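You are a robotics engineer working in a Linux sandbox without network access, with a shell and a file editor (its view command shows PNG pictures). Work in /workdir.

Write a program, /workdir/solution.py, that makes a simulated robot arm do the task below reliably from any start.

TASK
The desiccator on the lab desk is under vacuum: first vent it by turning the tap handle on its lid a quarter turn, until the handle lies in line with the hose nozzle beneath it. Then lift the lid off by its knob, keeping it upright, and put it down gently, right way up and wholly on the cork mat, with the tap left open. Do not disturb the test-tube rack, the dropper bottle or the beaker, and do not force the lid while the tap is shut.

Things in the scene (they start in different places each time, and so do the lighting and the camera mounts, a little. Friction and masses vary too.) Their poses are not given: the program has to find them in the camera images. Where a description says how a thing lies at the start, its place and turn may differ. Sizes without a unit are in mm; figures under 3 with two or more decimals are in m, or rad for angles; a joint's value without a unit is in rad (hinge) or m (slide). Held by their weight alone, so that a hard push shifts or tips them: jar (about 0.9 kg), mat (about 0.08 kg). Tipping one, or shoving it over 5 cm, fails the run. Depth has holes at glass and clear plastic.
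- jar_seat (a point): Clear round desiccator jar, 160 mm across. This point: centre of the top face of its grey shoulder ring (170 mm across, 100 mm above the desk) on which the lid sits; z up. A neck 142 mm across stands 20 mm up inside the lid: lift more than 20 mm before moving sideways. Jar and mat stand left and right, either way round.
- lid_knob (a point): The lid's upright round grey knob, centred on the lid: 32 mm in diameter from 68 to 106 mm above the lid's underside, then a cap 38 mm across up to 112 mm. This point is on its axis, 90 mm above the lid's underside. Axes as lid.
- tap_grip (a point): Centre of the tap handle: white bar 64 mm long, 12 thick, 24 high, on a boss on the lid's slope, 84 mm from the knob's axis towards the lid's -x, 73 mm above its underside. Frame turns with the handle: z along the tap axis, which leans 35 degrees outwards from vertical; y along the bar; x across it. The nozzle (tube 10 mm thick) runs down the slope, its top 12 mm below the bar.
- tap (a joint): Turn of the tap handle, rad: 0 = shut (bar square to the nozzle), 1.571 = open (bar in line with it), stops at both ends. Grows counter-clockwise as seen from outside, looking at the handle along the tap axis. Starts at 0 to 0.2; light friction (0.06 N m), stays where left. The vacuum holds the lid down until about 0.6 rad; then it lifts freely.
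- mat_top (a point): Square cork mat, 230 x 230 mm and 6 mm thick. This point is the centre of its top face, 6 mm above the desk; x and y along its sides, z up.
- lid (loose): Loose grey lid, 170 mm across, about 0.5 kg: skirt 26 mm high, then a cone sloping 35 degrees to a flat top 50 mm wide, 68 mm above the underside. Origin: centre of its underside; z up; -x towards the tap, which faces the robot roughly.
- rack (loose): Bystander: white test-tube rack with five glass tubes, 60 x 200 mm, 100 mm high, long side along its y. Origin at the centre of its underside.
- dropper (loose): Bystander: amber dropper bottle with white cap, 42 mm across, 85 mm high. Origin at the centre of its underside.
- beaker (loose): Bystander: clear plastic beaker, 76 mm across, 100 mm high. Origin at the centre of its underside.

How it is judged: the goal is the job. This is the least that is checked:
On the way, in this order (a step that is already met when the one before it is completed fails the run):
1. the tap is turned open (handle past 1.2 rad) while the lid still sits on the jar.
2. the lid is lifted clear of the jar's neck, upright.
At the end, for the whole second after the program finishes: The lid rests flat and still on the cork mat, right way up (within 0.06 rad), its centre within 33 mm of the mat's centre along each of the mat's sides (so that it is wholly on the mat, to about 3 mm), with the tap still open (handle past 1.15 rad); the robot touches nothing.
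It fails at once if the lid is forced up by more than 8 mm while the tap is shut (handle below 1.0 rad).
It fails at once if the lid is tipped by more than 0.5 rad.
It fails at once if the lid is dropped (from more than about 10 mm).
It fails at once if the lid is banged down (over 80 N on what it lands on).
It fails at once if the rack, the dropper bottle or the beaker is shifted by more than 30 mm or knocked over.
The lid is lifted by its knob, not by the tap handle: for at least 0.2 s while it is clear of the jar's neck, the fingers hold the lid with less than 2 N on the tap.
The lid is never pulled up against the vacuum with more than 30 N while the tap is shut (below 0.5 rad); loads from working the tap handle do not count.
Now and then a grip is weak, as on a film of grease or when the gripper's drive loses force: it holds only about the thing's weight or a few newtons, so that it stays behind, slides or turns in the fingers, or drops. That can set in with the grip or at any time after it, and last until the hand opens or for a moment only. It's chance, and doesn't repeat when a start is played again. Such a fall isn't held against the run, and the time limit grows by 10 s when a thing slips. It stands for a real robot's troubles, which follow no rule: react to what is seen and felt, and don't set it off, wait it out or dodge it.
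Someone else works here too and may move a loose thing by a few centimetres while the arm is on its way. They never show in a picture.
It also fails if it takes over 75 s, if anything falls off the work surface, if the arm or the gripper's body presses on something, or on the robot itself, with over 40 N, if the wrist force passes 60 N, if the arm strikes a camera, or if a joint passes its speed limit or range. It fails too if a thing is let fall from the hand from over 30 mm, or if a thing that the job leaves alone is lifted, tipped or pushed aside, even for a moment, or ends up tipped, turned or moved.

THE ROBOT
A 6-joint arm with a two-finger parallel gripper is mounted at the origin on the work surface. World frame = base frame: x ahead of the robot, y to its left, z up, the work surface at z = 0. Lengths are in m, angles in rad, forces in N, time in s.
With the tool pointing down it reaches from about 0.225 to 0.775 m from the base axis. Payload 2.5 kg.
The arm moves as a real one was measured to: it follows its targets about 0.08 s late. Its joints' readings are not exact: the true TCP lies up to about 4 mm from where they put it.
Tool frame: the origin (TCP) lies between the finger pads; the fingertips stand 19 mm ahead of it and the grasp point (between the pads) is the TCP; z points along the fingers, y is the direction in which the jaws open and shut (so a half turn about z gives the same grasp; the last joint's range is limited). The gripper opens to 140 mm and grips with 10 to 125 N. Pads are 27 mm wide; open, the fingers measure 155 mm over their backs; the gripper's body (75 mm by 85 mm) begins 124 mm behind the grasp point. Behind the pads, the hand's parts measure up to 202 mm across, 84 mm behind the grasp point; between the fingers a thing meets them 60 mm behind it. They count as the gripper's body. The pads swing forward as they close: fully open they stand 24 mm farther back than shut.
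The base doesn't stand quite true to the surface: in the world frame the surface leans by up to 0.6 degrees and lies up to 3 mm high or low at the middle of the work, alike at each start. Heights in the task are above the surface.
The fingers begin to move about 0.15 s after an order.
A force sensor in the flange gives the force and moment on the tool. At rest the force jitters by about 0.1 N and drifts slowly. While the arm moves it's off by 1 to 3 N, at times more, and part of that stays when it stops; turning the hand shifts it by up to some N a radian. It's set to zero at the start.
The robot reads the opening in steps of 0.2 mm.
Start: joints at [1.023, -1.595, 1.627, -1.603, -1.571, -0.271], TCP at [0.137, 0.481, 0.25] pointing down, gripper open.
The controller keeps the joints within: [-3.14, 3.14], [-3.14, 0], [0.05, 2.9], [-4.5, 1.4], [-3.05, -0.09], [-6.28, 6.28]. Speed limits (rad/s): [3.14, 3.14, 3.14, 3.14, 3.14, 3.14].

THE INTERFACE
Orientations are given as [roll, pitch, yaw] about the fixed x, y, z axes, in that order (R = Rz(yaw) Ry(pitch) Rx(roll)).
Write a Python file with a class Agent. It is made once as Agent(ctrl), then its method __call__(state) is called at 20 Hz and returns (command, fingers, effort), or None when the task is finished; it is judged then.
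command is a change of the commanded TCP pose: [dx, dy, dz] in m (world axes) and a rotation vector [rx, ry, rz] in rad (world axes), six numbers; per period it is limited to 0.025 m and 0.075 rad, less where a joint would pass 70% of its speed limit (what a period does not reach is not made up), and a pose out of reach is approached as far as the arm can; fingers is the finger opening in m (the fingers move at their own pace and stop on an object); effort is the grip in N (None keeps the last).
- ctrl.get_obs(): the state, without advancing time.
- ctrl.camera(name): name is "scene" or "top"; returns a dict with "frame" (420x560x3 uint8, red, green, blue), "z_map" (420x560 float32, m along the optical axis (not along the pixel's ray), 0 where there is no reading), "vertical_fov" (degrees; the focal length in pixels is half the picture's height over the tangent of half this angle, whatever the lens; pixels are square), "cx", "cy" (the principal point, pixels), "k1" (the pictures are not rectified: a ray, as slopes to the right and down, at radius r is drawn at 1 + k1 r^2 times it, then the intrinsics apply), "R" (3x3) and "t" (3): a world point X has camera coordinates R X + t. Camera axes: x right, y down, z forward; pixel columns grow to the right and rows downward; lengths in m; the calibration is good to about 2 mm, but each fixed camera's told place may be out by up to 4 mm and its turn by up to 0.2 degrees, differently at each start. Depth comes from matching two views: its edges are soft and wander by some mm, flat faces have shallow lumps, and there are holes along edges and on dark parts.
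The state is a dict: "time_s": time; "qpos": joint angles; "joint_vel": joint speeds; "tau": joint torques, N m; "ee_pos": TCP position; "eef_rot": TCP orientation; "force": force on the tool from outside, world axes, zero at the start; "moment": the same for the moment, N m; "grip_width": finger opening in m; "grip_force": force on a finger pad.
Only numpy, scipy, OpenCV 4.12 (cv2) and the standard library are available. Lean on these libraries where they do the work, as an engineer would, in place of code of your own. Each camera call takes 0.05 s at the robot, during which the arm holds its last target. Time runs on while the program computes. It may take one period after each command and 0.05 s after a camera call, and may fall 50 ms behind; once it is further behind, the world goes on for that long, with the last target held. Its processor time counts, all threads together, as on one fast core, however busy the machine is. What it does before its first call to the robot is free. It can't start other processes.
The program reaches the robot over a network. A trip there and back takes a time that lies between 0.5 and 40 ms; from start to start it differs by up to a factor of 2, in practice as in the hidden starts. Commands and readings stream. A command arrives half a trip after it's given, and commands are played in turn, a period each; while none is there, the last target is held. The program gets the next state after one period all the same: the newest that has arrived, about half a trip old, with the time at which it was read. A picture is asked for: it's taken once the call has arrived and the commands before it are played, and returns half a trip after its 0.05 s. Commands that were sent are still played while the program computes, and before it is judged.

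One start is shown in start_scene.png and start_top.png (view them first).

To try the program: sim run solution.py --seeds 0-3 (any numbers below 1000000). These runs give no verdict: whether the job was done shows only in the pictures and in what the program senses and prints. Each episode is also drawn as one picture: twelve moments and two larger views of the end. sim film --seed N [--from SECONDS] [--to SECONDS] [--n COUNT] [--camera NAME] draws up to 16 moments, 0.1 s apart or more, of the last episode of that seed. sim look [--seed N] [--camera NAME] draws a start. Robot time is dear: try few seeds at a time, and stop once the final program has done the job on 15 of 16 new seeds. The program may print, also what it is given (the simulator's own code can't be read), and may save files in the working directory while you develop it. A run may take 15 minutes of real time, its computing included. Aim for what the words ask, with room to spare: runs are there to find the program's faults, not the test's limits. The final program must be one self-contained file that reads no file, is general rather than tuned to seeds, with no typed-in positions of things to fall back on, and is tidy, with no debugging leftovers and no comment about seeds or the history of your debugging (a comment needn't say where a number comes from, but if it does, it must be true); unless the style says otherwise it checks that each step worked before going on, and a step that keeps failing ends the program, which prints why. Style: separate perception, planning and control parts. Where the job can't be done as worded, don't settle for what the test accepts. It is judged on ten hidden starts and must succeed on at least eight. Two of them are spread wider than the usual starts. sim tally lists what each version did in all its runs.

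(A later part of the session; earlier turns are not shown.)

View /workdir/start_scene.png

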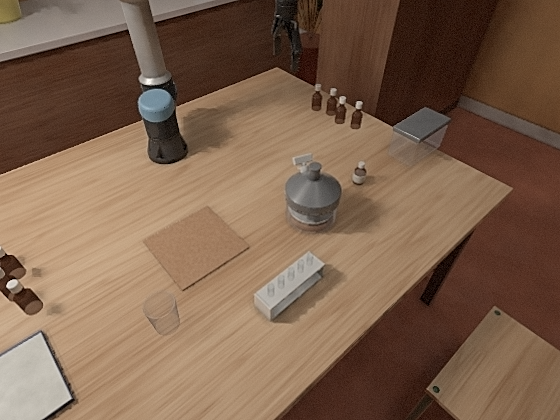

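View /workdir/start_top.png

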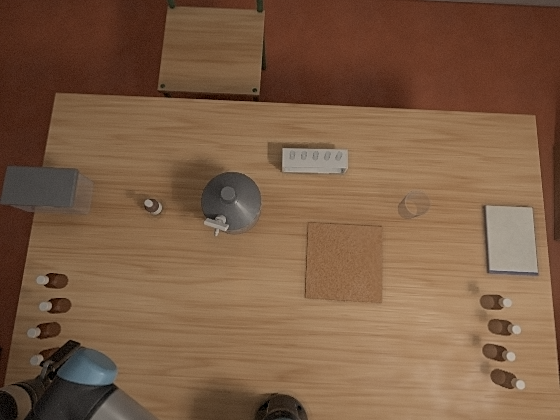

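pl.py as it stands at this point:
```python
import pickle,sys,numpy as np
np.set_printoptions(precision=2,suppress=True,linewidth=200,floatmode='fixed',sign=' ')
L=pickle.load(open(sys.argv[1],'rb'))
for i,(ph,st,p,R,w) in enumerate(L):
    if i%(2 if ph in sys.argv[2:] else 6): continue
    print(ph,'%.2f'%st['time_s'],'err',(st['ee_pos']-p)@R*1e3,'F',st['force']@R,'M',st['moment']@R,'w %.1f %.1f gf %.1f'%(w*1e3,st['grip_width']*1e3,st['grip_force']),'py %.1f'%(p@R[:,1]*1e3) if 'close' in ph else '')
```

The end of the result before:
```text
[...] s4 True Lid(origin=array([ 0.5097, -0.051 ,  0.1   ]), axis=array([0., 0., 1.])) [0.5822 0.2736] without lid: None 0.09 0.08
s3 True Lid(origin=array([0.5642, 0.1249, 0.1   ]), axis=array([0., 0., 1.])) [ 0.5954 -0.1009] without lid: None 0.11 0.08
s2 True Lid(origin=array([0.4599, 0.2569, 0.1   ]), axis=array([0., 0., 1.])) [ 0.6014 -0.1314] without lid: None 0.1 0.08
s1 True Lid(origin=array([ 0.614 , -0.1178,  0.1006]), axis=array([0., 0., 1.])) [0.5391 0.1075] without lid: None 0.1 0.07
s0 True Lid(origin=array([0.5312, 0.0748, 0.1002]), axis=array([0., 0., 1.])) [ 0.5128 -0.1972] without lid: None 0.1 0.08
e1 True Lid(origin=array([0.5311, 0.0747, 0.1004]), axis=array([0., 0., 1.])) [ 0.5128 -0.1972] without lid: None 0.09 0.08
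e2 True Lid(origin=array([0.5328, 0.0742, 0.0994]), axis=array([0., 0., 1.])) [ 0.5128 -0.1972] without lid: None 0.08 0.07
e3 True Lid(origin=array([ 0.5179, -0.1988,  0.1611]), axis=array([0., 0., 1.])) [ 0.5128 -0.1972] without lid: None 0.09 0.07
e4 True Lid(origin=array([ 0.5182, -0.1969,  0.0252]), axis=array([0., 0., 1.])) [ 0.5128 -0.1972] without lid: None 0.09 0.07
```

```bash
cd /workdir; cat solution.py harness.py > dbg.py; sim run dbg.py --seeds 1-4
```

```text
seed 1: stopped at 11.87 s: the program stopped with an error, or used up its computing time (11.87 s, 0.58 s of it while the program computed)
  peaks (forces smoothed over 0.04 s; joint_speed as a share of its limit): {'wrist_N': 4.11, 'joint_speed': 0.24}
  printed:
    Traceback (most recent call last):
    numpy._core._exceptions._UFuncOutputCastingError: Cannot cast ufunc 'multiply' output from dtype('float64') to dtype('bool') with casting rule 'same_kind'
    
    During handling of the above exception, another exception occurred:
    
    Traceback (most recent call last):
      File "/workdir/dbg.py", line 854, in __call__
        r=super().__call__(st); g=s.commands; n=[]
      File "/workdir/dbg.py", line 829, in __call__
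        return next(self.commands, None)
      File "/workdir/dbg.py", line 676, in run
        if not (yield from self.attempt(name, step)):
                ^^^^^^^^^^^^^^^^^^^^^^^^^^^^^^^^^^^
      File "/workdir/dbg.py", line 683, in attempt
        yield from step()
      File "/workdir/dbg.py", line 726, in open_tap
        require((yield from arm.centre_on(length)), "the handle's ends were not felt")
                 ^^^^^^^^^^^^^^^^^^^^^^^^^^^^^^^^
      File "/workdir/dbg.py", line 850, in f
        s.pk=[]; r=yield from g(*x); print(n,np.round(r,2),'peak',np.max(s.pk,0).round(2),'w %.1f'%(a.width*1e3),end=' | '); return r
                                             ~~~~~~~~^^^^^
    numpy._core._exceptions._UFuncOutputCastingError: Cannot cast ufunc 'multiply' output from dtype('float64') to dtype('bool') with casting rule 'same_kind'
    0.0 lid (array([ 0.6142, -0.1179,  0.1003]), 0.0) | data/log_61420.pkl
    mat [0.54   0.1076]
    tap [ 3.2  -0.01]
    5.6 lid (array([ 0.6135, -0.1179,  0.1002]), 0.0) | 7.6 lid (array([ 0.6138, -0.1176,  0.1004]), 0.0) | 
seed 2: stopped at 10.22 s: the program stopped with an error, or used up its computing time (10.22 s, 0.64 s of it while the program computed)
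  peaks (forces smoothed over 0.04 s; joint_speed as a share of its limit): {'wrist_N': 2.31, 'joint_speed': 0.41}
  printed:
    Traceback (most recent call last):
    numpy._core._exceptions._UFuncOutputCastingError: Cannot cast ufunc 'multiply' output from dtype('float64') to dtype('bool') with casting rule 'same_kind'
    
    During handling of the above exception, another exception occurred:
    
    Traceback (most recent call last):
      File "/workdir/dbg.py", line 854, in __call__
        r=super().__call__(st); g=s.commands; n=[]
      File "/workdir/dbg.py", line 829, in __call__
        return next(self.commands, None)
      File "/workdir/dbg.py", line 676, in run
        if not (yield from self.attempt(name, step)):
                ^^^^^^^^^^^^^^^^^^^^^^^^^^^^^^^^^^^
      File "/workdir/dbg.py", line 683, in attempt
        yield from step()
      File "/workdir/dbg.py", line 726, in open_tap
        require((yield from arm.centre_on(length)), "the handle's ends were not felt")
                 ^^^^^^^^^^^^^^^^^^^^^^^^^^^^^^^^
      File "/workdir/dbg.py", line 850, in f
        s.pk=[]; r=yield from g(*x); print(n,np.round(r,2),'peak',np.max(s.pk,0).round(2),'w %.1f'%(a.width*1e3),end=' | '); return r
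                                             ~~~~~~~~^^^^^
    numpy._core._exceptions._UFuncOutputCastingError: Cannot cast ufunc 'multiply' output from dtype('float64') to dtype('bool') with casting rule 'same_kind'
    0.0 lid (array([0.4601, 0.2575, 0.1002]), 0.0) | data/log_46012.pkl
    mat [ 0.6017 -0.1311]
    tap [2.71 0.07]
    3.9 lid (array([0.4599, 0.2582, 0.1   ]), 0.0) | 5.9 lid (array([0.46  , 0.2578, 0.1002]), 0.0) | 
seed 3: stopped at 10.38 s: the program stopped with an error, or used up its computing time (10.38 s, 0.65 s of it while the program computed)
  peaks (forces smoothed over 0.04 s; joint_speed as a share of its limit): {'wrist_N': 3.3, 'joint_speed': 0.24}; upsets: ['mat was moved 25 mm at 5.9 s']
  printed:
    Traceback (most recent call last):
    numpy._core._exceptions._UFuncOutputCastingError: Cannot cast ufunc 'multiply' output from dtype('float64') to dtype('bool') with casting rule 'same_kind'
    
    During handling of the above exception, another exception occurred:
    
    Traceback (most recent call last):
      File "/workdir/dbg.py", line 854, in __call__
        r=super().__call__(st); g=s.commands; n=[]
      File "/workdir/dbg.py", line 829, in __call__
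        return next(self.commands, None)
      File "/workdir/dbg.py", line 676, in run
        if not (yield from self.attempt(name, step)):
                ^^^^^^^^^^^^^^^^^^^^^^^^^^^^^^^^^^^
      File "/workdir/dbg.py", line 683, in attempt
        yield from step()
      File "/workdir/dbg.py", line 726, in open_tap
        require((yield from arm.centre_on(length)), "the handle's ends were not felt")
                 ^^^^^^^^^^^^^^^^^^^^^^^^^^^^^^^^
      File "/workdir/dbg.py", line 850, in f
        s.pk=[]; r=yield from g(*x); print(n,np.round(r,2),'peak',np.max(s.pk,0).round(2),'w %.1f'%(a.width*1e3),end=' | '); return r
                                             ~~~~~~~~^^^^^
    numpy._core._exceptions._UFuncOutputCastingError: Cannot cast ufunc 'multiply' output from dtype('float64') to dtype('bool') with casting rule 'same_kind'
    0.0 lid (array([0.5649, 0.1257, 0.1001]), 0.0) | data/log_56485.pkl
    mat [ 0.5961 -0.1008]
    tap [3.16 0.14]
    4.1 lid (array([0.5651, 0.1256, 0.0997]), 0.0) | 6.1 lid (array([0.5645, 0.1255, 0.0999]), 0.0) | 
seed 4: stopped at 11.68 s: the program stopped with an error, or used up its computing time (11.68 s, 0.65 s of it while the program computed)
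  peaks (forces smoothed over 0.04 s; joint_speed as a share of its limit): {'wrist_N': 3.7, 'joint_speed': 0.27}
  printed:
    Traceback (most recent call last):
    numpy._core._exceptions._UFuncOutputCastingError: Cannot cast ufunc 'multiply' output from dtype('float64') to dtype('bool') with casting rule 'same_kind'
    
    During handling of the above exception, another exception occurred:
    
    Traceback (most recent call last):
      File "/workdir/dbg.py", line 854, in __call__
        r=super().__call__(st); g=s.commands; n=[]
      File "/workdir/dbg.py", line 829, in __call__
        return next(self.commands, None)
      File "/workdir/dbg.py", line 676, in run
        if not (yield from self.attempt(name, step)):
                ^^^^^^^^^^^^^^^^^^^^^^^^^^^^^^^^^^^
      File "/workdir/dbg.py", line 683, in attempt
        yield from step()
      File "/workdir/dbg.py", line 726, in open_tap
        require((yield from arm.centre_on(length)), "the handle's ends were not felt")
                 ^^^^^^^^^^^^^^^^^^^^^^^^^^^^^^^^
      File "/workdir/dbg.py", line 850, in f
        s.pk=[]; r=yield from g(*x); print(n,np.round(r,2),'peak',np.max(s.pk,0).round(2),'w %.1f'%(a.width*1e3),end=' | '); return r
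                                             ~~~~~~~~^^^^^
    numpy._core._exceptions._UFuncOutputCastingError: Cannot cast ufunc 'multiply' output from dtype('float64') to dtype('bool') with casting rule 'same_kind'
    0.0 lid (array([ 0.5099, -0.0509,  0.1   ]), 0.0) | data/log_50989.pkl
    mat [0.5828 0.2733]
    tap [3.12 0.04]
    5.4 lid (array([ 0.5093, -0.0512,  0.0997]), 0.0) | 7.4 lid (array([ 0.509 , -0.0521,  0.0995]), 0.0) | 
seed 1 drawn, picture: /workdir/pics/film_23_1.png
seed 2 drawn, picture: /workdir/pics/film_23_2.png
seed 3 drawn, picture: /workdir/pics/film_23_3.png
seed 4 drawn, picture: /workdir/pics/film_23_4.png
4 run
```

```bash
cd /workdir; sed -i 's/np.round(r,2)/round(float(r),2)/' harness.py; cat solution.py harness.py > dbg.py; sim run dbg.py --seeds 3-4
```

```text
seed 3: ran (45.59 s, 1.32 s of it while the program computed)
  peaks (forces smoothed over 0.04 s; joint_speed as a share of its limit): {'wrist_N': 7.0, 'joint_speed': 0.5}; upsets: ['mat was moved 25 mm at 5.8 s']
  printed:
    0.0 lid (array([0.5649, 0.1257, 0.1001]), 0.0) | data/log_56485.pkl
    mat [ 0.5961 -0.1008]
    tap [3.16 0.14]
    4.0 lid (array([0.5644, 0.1251, 0.0999]), 0.0) | 6.0 lid (array([0.5638, 0.1256, 0.1001]), 0.0) | centre 1.0 peak [2.16 0.03] w 63.7 | centre 1.0 peak [1.43 0.01] w 13.8 | twist 1.43 peak [0.63 0.09] w 12.4 | felt [ 0.4885 -1.9095  0.3213]
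    22.4 lid (array([0.5655, 0.1239, 0.1001]), 0.0) | 24.6 lid (array([0.5662, 0.1235, 0.0997]), 0.0) | 26.6 lid (array([0.565 , 0.1231, 0.1005]), 0.0) | centre 1.0 peak [0.88 0.01] w 37.3 | 33.0 lid (array([0.566 , 0.1285, 0.1614]), 0.0) | mat [ 0.5847 -0.0803]
    36.3 lid (array([ 0.5888, -0.0862,  0.045 ]), 0.0) | mat [ 0.5847 -0.0803]
    43.7 lid (array([ 0.5815, -0.0807,  0.0069]), 0.0) | mat [ 0.5847 -0.0803]
    tap [3.15 1.53]
    Done: the tap is open and the lid is on the mat.
seed 4: ran (48.53 s, 1.31 s of it while the program computed)
  peaks (forces smoothed over 0.04 s; joint_speed as a share of its limit): {'wrist_N': 7.39, 'joint_speed': 0.41}
  printed:
    0.0 lid (array([ 0.5099, -0.0509,  0.1   ]), 0.0) | data/log_50989.pkl
    mat [0.5828 0.2733]
    tap [3.12 0.04]
    5.3 lid (array([ 0.5094, -0.0512,  0.0999]), 0.0) | 7.3 lid (array([ 0.5101, -0.0508,  0.0994]), 0.0) | centre 1.0 peak [2.42 0.03] w 63.5 | centre 1.0 peak [2.6  0.07] w 11.5 | twist 1.53 peak [0.81 0.12] w 10.8 | felt [ 2.0113 -0.8919  1.4193]
    23.9 lid (array([ 0.5116, -0.0516,  0.0998]), 0.0) | 26.2 lid (array([ 0.513 , -0.051 ,  0.0994]), 0.0) | 28.2 lid (array([ 0.5127, -0.0519,  0.0997]), 0.0) | centre 1.0 peak [2.36 0.02] w 37.3 | 34.7 lid (array([ 0.5125, -0.0492,  0.1593]), 0.0) | mat [0.5828 0.2733]
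    38.9 lid (array([0.5818, 0.2775, 0.0442]), 0.0) | mat [0.5828 0.2733]
    46.7 lid (array([0.5825, 0.2705, 0.0056]), 0.0) | mat [0.5828 0.2733]
    tap [3.17 1.55]
    Done: the tap is open and the lid is on the mat.
seed 3 drawn, picture: /workdir/pics/film_25_3.png
seed 4 drawn, picture: /workdir/pics/film_25_4.png
2 run
```

```bash
cd /workdir; python3 pl.py data/log_56485.pkl creep | awk '$2>29' | cut -c1-130 | awk '$1!="travel"'; sed -i 's/^TAP_GRIP_RISE = 0.008 .*/TAP_GRIP_RISE = 0.011       # keeps the fingertips on the bar, well above the nozzle/' solution.py; cat solution.py harness.py > dbg.py; sim run dbg.py --seeds 5-10
```

View /workdir/pics/film_25_4.png

```text
centre_on 29.10 err [ 0.00  0.00  0.00] F [ 0.50  1.95  0.53] M [-0.02 -0.01  0.01] w 46.8 48.5 gf 0.0 
centre_on 29.40 err [ 0.00 -0.00  0.00] F [ 0.48  1.85  0.37] M [-0.04 -0.01  0.02] w 44.4 46.2 gf 0.0 
centre_on 29.70 err [ 0.00  0.00  0.00] F [ 0.73  2.20  0.74] M [-0.03  0.00  0.02] w 42.0 43.9 gf 0.0 
centre_on 30.00 err [ 0.00  0.00  0.00] F [ 0.62  2.30  0.30] M [-0.02 -0.02  0.01] w 39.6 41.4 gf 0.0 
centre_on 30.30 err [ 0.00  0.00  0.00] F [ 0.46  2.00  0.39] M [-0.02 -0.02  0.02] w 37.2 39.1 gf 0.0 
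centre_on 30.60 err [ 0.01 -0.03 -0.07] F [-0.11  2.01 -0.57] M [ 0.03 -0.14  0.03] w 34.8 37.3 gf 9.8 
set_fingers 30.90 err [-0.00 -0.04 -0.07] F [-0.06  1.60 -0.52] M [ 0.08 -0.15  0.00] w 0.0 37.3 gf 9.8 
set_fingers 31.20 err [ 0.02 -0.04 -0.25] F [-1.00  1.59 -2.92] M [ 0.06 -0.49  0.01] w 0.0 35.4 gf 48.8 
creep 31.40 err [ 0.02 -0.04 -0.25] F [-1.20  1.62 -3.01] M [ 0.06 -0.49  0.02] w 0.0 35.4 gf 48.8 
creep 31.50 err [ 0.01 -0.04 -0.25] F [-1.13  1.64 -2.99] M [ 0.07 -0.48  0.02] w 0.0 35.4 gf 48.8 
creep 31.60 err [ 0.02 -0.05  0.55] F [-1.21  1.75 -2.92] M [ 0.06 -0.48  0.01] w 0.0 35.4 gf 48.8 
creep 31.70 err [-0.06 -0.05  1.24] F [ 1.04  1.57  3.74] M [ 0.06  0.18  0.01] w 0.0 35.4 gf 49.1 
creep 31.80 err [-0.28 -0.01  1.74] F [ 0.30  2.14  5.77] M [-0.03 -0.03  0.02] w 0.0 35.4 gf 49.2 
creep 31.90 err [-0.27 -0.01  1.80] F [ 0.52  1.89  5.97] M [-0.03  0.02  0.02] w 0.0 35.4 gf 49.2 
creep 32.00 err [-0.26 -0.01  1.81] F [ 0.75  1.93  6.02] M [-0.03  0.03  0.01] w 0.0 35.4 gf 49.2 
move 32.10 err [-0.28 -0.01  3.14] F [ 0.16  2.04  6.07] M [-0.03  0.00  0.01] w 0.0 35.4 gf 49.2 
move 32.40 err [-0.36 -0.01 17.00] F [-0.38  2.55  6.59] M [-0.03 -0.01  0.01] w 0.0 35.4 gf 49.3 
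move 32.70 err [-0.16 -0.00 12.01] F [ 1.23  1.99  4.78] M [-0.02  0.02  0.01] w 0.0 35.4 gf 49.3 
move 33.00 err [-0.15 -0.00  0.47] F [ 0.45  2.05  5.55] M [-0.03  0.02  0.01] w 0.0 35.4 gf 49.3 
move 33.79 err [ -1.36 -15.32   0.41] F [ 0.54  0.92  6.31] M [ 0.14 -0.00  0.01] w 0.0 35.4 gf 49.3 
move 34.09 err [ -2.47 -31.05   0.30] F [ 0.82  2.02  6.01] M [ 0.08  0.01  0.01] w 0.0 35.4 gf 49.3 
move 34.39 err [ -2.72 -34.90   0.27] F [-0.56  2.78  5.80] M [-0.03  0.01  0.01] w 0.0 35.4 gf 49.3 
move 34.69 err [ -2.05 -25.44   0.36] F [ 0.79  2.77  5.80] M [-0.14  0.02  0.01] w 0.0 35.4 gf 49.3 
move 34.99 err [-0.67 -6.25  0.54] F [ 0.73  2.82  6.22] M [-0.20  0.02  0.02] w 0.0 35.4 gf 49.3 
move 35.29 err [-0.21 -0.05 -3.30] F [ 0.09  1.75  5.44] M [-0.02  0.00  0.02] w 0.0 35.4 gf 49.3 
move 35.59 err [  0.01  -0.00 -30.29] F [ 0.62  2.11  4.18] M [-0.02  0.02  0.01] w 0.0 35.4 gf 49.3 
move 35.89 err [ -0.25  -0.10 -24.94] F [ 0.03  2.16  6.45] M [-0.03  0.00  0.02] w 0.0 35.4 gf 49.3 
move 36.19 err [-0.50 -0.19  0.21] F [-0.04  1.75  6.47] M [-0.04 -0.01  0.02] w 0.0 35.4 gf 49.3 
move 37.01 err [ 0.61  1.13 -5.19] F [-0.02  2.34  4.76] M [-0.05  0.02  0.01] w 0.0 35.4 gf 49.3 
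move 37.31 err [ 0.94  1.72 -7.78] F [ 1.01  1.73  4.96] M [-0.04  0.01  0.02] w 0.0 35.4 gf 49.3 
move 37.61 err [-0.29 -0.03 -0.07] F [ 0.31  2.37  6.27] M [-0.01 -0.01  0.01] w 0.0 35.4 gf 49.3 
creep 37.81 err [-0.32 -0.13  0.52] F [ 0.39  2.34  5.70] M [-0.04  0.01  0.02] w 0.0 35.4 gf 49.3 
creep 37.91 err [-0.32 -0.12  0.51] F [ 0.33  2.33  5.70] M [-0.03  0.01  0.02] w 0.0 35.4 gf 49.3 
creep 38.01 err [-0.32 -0.13 -0.29] F [ 0.26  2.41  5.86] M [-0.02 -0.01  0.01] w 0.0 35.4 gf 49.3 
creep 38.11 err [-0.29 -0.12 -0.78] F [ 0.49  2.41  5.89] M [-0.03  0.02  0.02] w 0.0 35.4 gf 49.3 
creep 38.21 err [-0.31 -0.12 -0.79] F [ 0.78  2.73  5.77] M [-0.03  0.01  0.02] w 0.0 35.4 gf 49.3 
creep 38.31 err [-0.32 -0.13 -0.79] F [ 0.36  2.50  5.64] M [-0.03  0.01  0.03] w 0.0 35.4 gf 49.3 
creep 38.41 err [-0.31 -0.13 -0.79] F [ 0.23  2.21  5.57] M [-0.03  0.01  0.02] w 0.0 35.4 gf 49.3 
creep 38.51 err [-0.32 -0.13 -0.79] F [ 0.54  3.12  5.53] M [-0.04  0.00  0.03] w 0.0 35.4 gf 49.3 
creep 38.61 err [-0.32 -0.13 -0.78] F [ 0.44  2.84  5.59] M [-0.03  0.00  0.01] w 0.0 35.4 gf 49.3 
creep 38.71 err [-0.32 -0.13 -0.78] F [ 0.82  2.57  5.65] M [-0.02  0.01  0.01] w 0.0 35.4 gf 49.3 
creep 38.81 err [-0.32 -0.12 -0.78] F [ 0.52  2.57  5.49] M [-0.03  0.01  0.02] w 0.0 35.4 gf 49.3 
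creep 38.91 err [-0.32 -0.13 -0.78] F [-0.17  2.34  5.41] M [-0.04  0.01  0.02] w 0.0 35.4 gf 49.3 
creep 39.01 err [-0.32 -0.13 -0.78] F [ 0.12  2.33  5.40] M [-0.03  0.00  0.02] w 0.0 35.4 gf 49.3 
creep 39.11 err [-0.33 -0.13 -0.78] F [ 0.28  1.90  4.97] M [-0.03  0.02  0.02] w 0.0 35.4 gf 49.3 
creep 39.21 err [-0.32 -0.12 -0.79] F [ 0.63  2.12  4.82] M [-0.02  0.00  0.03] w 0.0 35.4 gf 49.3 
creep 39.31 err [-0.32 -0.13 -0.79] F [ 0.56  2.24  5.08] M [-0.03  0.02  0.02] w 0.0 35.4 gf 49.3 
creep 39.41 err [-0.30 -0.13 -0.81] F [ 0.72  1.43  4.92] M [-0.01  0.02  0.02] w 0.0 35.4 gf 49.3 
_halt 39.71 err [ 0.10  0.04 -0.02] F [ 1.41  2.50  0.53] M [-0.09  0.36  0.02] w 0.0 35.4 gf 49.7 
set_fingers 40.01 err [-0.03 -0.01  0.07] F [ 0.37  1.96  0.02] M [-0.04 -0.03  0.02] w 59.4 47.4 gf 0.0 
move 40.31 err [-0.04 -0.02  5.38] F [ 0.31  2.23  0.54] M [-0.02 -0.02  0.01] w 59.4 59.3 gf 0.0 
move 40.61 err [-0.06 -0.02 17.65] F [-1.31  2.55  1.03] M [-0.04 -0.02  0.01] w 59.4 59.3 gf 0.0 
move 40.91 err [ 0.14  0.05  3.31] F [-0.04  1.62 -0.00] M [-0.02 -0.02  0.01] w 59.4 59.3 gf 0.0 
move 43.31 err [ 0.08  0.03 -0.08] F [ 0.02  1.99 -0.45] M [-0.04 -0.03  0.01] w 59.4 59.3 gf 0.0 
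move 43.61 err [ 0.00  0.01  0.00] F [ 0.16  2.27 -0.24] M [-0.02 -0.01  0.02] w 59.4 59.3 gf 0.0 
seed 5: ran (49.52 s, 1.38 s of it while the program computed)
  peaks (forces smoothed over 0.04 s; joint_speed as a share of its limit): {'wrist_N': 7.29, 'joint_speed': 0.63}
  printed:
    0.0 lid (array([ 0.5817, -0.3276,  0.0987]), 0.0) | data/log_58167.pkl
    mat [0.5541 0.1265]
    tap [2.81 0.11]
    6.3 lid (array([ 0.5812, -0.328 ,  0.0988]), 0.0) | 8.3 lid (array([ 0.5814, -0.3276,  0.0987]), 0.0) | centre 1.0 peak [1.54 0.06] w 63.5 | centre 1.0 peak [1.88 0.07] w 11.5 | twist 1.46 peak [0.86 0.11] w 10.8 | felt [-0.7129 -0.263  -0.4112]
    24.7 lid (array([ 0.5815, -0.3278,  0.0986]), 0.0) | 26.8 lid (array([ 0.5804, -0.3279,  0.0993]), 0.0) | 28.8 lid (array([ 0.58  , -0.3277,  0.0992]), 0.0) | centre 1.0 peak [1.76 0.02] w 37.3 | 35.3 lid (array([ 0.5811, -0.329 ,  0.1598]), 0.0) | mat [0.5541 0.1265]
    40.3 lid (array([0.5478, 0.1316, 0.0464]), 0.0) | mat [0.5541 0.1265]
    47.6 lid (array([0.5579, 0.126 , 0.0053]), 0.0) | mat [0.5541 0.1265]
    tap [2.8  1.57]
    Done: the tap is open and the lid is on the mat.
seed 6: ran (55.52 s, 1.8 s of it while the program computed)
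  peaks (forces smoothed over 0.04 s; joint_speed as a share of its limit): {'wrist_N': 6.49, 'joint_speed': 0.41}
  printed:
    0.0 lid (array([0.5064, 0.1452, 0.0998]), 0.0) | data/log_50638.pkl
    mat [ 0.5284 -0.1336]
    tap [ 3.59 -0.01]
    4.6 lid (array([0.507 , 0.145 , 0.0999]), 0.0) | 6.6 lid (array([0.5067, 0.1451, 0.0997]), 0.0) | centre 1.0 peak [1.75 0.05] w 63.5 | centre 1.0 peak [2.13 0.08] w 11.5 | twist 1.58 peak [0.99 0.11] w 10.8 | felt [ 0.5176 -0.3223  0.2293]
    23.4 lid (array([0.5063, 0.1471, 0.0996]), 0.0) | 25.6 lid (array([0.506 , 0.1474, 0.1   ]), 0.0) | 27.6 lid (array([0.5002, 0.1484, 0.1004]), 0.13) | 27.6 s: failed to move the lid: the lid has been moved.
    31.5 lid (array([0.5069, 0.1476, 0.1   ]), 0.0) | mat [ 0.5284 -0.1336]
    tap [3.59 1.54]
    34.1 lid (array([0.5062, 0.1477, 0.0996]), 0.0) | 36.1 lid (array([0.505 , 0.1484, 0.1006]), 0.0) | centre 1.0 peak [3.16 0.04] w 37.3 | 42.5 lid (array([0.5036, 0.1499, 0.1606]), 0.0) | mat [ 0.5284 -0.1336]
    46.4 lid (array([ 0.5364, -0.1388,  0.0457]), 0.0) | mat [ 0.5284 -0.1336]
    53.6 lid (array([ 0.5261, -0.1343,  0.0062]), 0.0) | mat [ 0.5284 -0.1336]
    tap [3.58 1.57]
    Done: the tap is open and the lid is on the mat.
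seed 7: ran (62.31 s, 1.79 s of it while the program computed)
  peaks (forces smoothed over 0.04 s; joint_speed as a share of its limit): {'wrist_N': 9.2, 'joint_speed': 0.45}
  printed:
    0.0 lid (array([0.5588, 0.2051, 0.1016]), 0.0) | data/log_55883.pkl
    mat [ 0.408  -0.2624]
    tap [2.89 0.06]
    3.9 lid (array([0.5587, 0.2056, 0.1013]), 0.0) | 5.9 lid (array([0.5588, 0.2056, 0.1017]), 0.0) | centre 1.0 peak [2.2  0.03] w 63.5 | centre 1.0 peak [2.32 0.09] w 11.5 | twist 1.51 peak [0.9  0.09] w 10.8 | felt [ 2.8663 -4.2896  2.7033]
    22.4 lid (array([0.5626, 0.2026, 0.1015]), 0.0) | 24.6 lid (array([0.5627, 0.2009, 0.1008]), 0.0) | 26.6 lid (array([0.562 , 0.2017, 0.1019]), 0.0) | centre 1.0 peak [3.33 0.03] w 37.3 | 32.8 s: failed to move the lid: the lid slipped out of the fingers.
    36.7 lid (array([0.5617, 0.1985, 0.1015]), 0.0) | mat [ 0.408  -0.2624]
    tap [2.89 1.56]
    39.7 lid (array([0.5615, 0.1968, 0.1013]), 0.0) | 41.7 lid (array([0.5577, 0.1985, 0.102 ]), 0.08) | centre 1.0 peak [2.23 0.02] w 37.3 | 48.1 lid (array([0.5607, 0.198 , 0.1572]), 0.08) | mat [ 0.408  -0.2624]
    53.4 lid (array([ 0.4112, -0.2661,  0.0473]), 0.0) | mat [ 0.408  -0.2624]
    60.4 lid (array([ 0.4163, -0.2647,  0.0059]), 0.0) | mat [ 0.408  -0.2624]
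    tap [2.86 1.55]
    Done: the tap is open and the lid is on the mat.
seed 8: ran (48.08 s, 1.41 s of it while the program computed)
  peaks (forces smoothed over 0.04 s; joint_speed as a share of its limit): {'wrist_N': 5.6, 'joint_speed': 0.45}; upsets: ['mat was moved 16 mm at 37.3 s']
  printed:
    0.0 lid (array([0.5923, 0.2975, 0.1001]), 0.0) | data/log_59232.pkl
    mat [ 0.6845 -0.0987]
    tap [2.87 0.04]
    4.0 lid (array([0.593 , 0.2984, 0.1001]), 0.0) | 6.0 lid (array([0.5921, 0.2976, 0.0998]), 0.0) | centre 1.0 peak [1.91 0.02] w 63.7 | centre 1.0 peak [1.54 0.01] w 14.0 | twist 1.53 peak [0.72 0.09] w 12.7 | felt [-0.7929 -2.0668 -0.1431]
    22.5 lid (array([0.5923, 0.296 , 0.1   ]), 0.0) | 24.7 lid (array([0.5915, 0.2952, 0.0995]), 0.0) | 26.7 lid (array([0.5903, 0.2961, 0.1012]), 0.0) | centre 1.0 peak [2.41 0.03] w 37.3 | 33.1 lid (array([0.5934, 0.2969, 0.1598]), 0.0) | mat [ 0.6845 -0.0987]
    37.8 lid (array([ 0.6855, -0.1022,  0.0464]), 0.0) | mat [ 0.6948 -0.0867]
    46.2 lid (array([ 0.6929, -0.0863,  0.0055]), 0.0) | mat [ 0.6948 -0.0867]
    tap [2.88 1.5 ]
    Done: the tap is open and the lid is on the mat.
seed 9: ran (45.49 s, 1.32 s of it while the program computed)
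  peaks (forces smoothed over 0.04 s; joint_speed as a share of its limit): {'wrist_N': 7.67, 'joint_speed': 0.49}; upsets: ['mat was moved 22 mm at 35.7 s']
  printed:
    0.0 lid (array([0.4808, 0.1323, 0.1003]), 0.0) | data/log_48079.pkl
    mat [ 0.567  -0.0854]
    tap [2.62 0.  ]
    3.7 lid (array([0.4811, 0.1319, 0.1001]), 0.0) | 5.6 lid (array([0.4807, 0.1314, 0.0998]), 0.0) | centre 1.0 peak [2.28 0.06] w 63.5 | centre 1.0 peak [2.73 0.07] w 11.5 | twist 1.57 peak [0.92 0.09] w 10.8 | felt [-0.1602 -6.2304  2.0603]
    22.3 lid (array([0.4809, 0.1262, 0.1   ]), 0.0) | 24.4 lid (array([0.4824, 0.1272, 0.1002]), 0.0) | 26.4 lid (array([0.4818, 0.1261, 0.0997]), 0.0) | centre 1.0 peak [2.26 0.02] w 37.3 | 32.8 lid (array([0.4808, 0.1284, 0.1596]), 0.0) | mat [ 0.568  -0.0921]
    36.2 lid (array([ 0.572 , -0.0979,  0.0463]), 0.0) | mat [ 0.5468 -0.1027]
    43.7 lid (array([ 0.5447, -0.101 ,  0.006 ]), 0.0) | mat [ 0.5468 -0.1027]
    tap [2.64 1.61]
    Done: the tap is open and the lid is on the mat.
seed 10: ran (49.45 s, 1.38 s of it while the program computed)
  peaks (forces smoothed over 0.04 s; joint_speed as a share of its limit): {'wrist_N': 9.33, 'joint_speed': 0.37}
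  printed:
    0.0 lid (array([ 0.4652, -0.2574,  0.0994]), 0.0) | data/log_46518.pkl
    mat [0.5274 0.1283]
    tap [2.96 0.11]
    6.6 lid (array([ 0.4652, -0.257 ,  0.0996]), 0.0) | 8.6 lid (array([ 0.4644, -0.2578,  0.1001]), 0.0) | centre 1.0 peak [1.04 0.02] w 63.5 | centre 1.0 peak [1.92 0.07] w 11.5 | twist 1.46 peak [0.96 0.1 ] w 10.8 | felt [-1.4895  0.1816 -1.0487]
    25.1 lid (array([ 0.4636, -0.2563,  0.0996]), 0.0) | 27.4 lid (array([ 0.4642, -0.2566,  0.0999]), 0.0) | 29.4 lid (array([ 0.4644, -0.2558,  0.0996]), 0.0) | centre 1.0 peak [2.25 0.04] w 37.3 | 35.9 lid (array([ 0.4665, -0.2563,  0.1595]), 0.0) | mat [0.5274 0.1283]
    40.5 lid (array([0.5231, 0.1325, 0.0455]), 0.0) | mat [0.5274 0.1283]
    47.5 lid (array([0.528 , 0.1263, 0.0052]), 0.0) | mat [0.5274 0.1283]
    tap [2.94 1.57]
    Done: the tap is open and the lid is on the mat.
seed 5 drawn, picture: /workdir/pics/film_31_5.png
seed 6 drawn, picture: /workdir/pics/film_31_6.png
seed 7 drawn, picture: /workdir/pics/film_31_7.png
seed 8 drawn, picture: /workdir/pics/film_31_8.png
seed 9 drawn, picture: /workdir/pics/film_31_9.png
seed 10 drawn, picture: /workdir/pics/film_31_10.png
6 run
```

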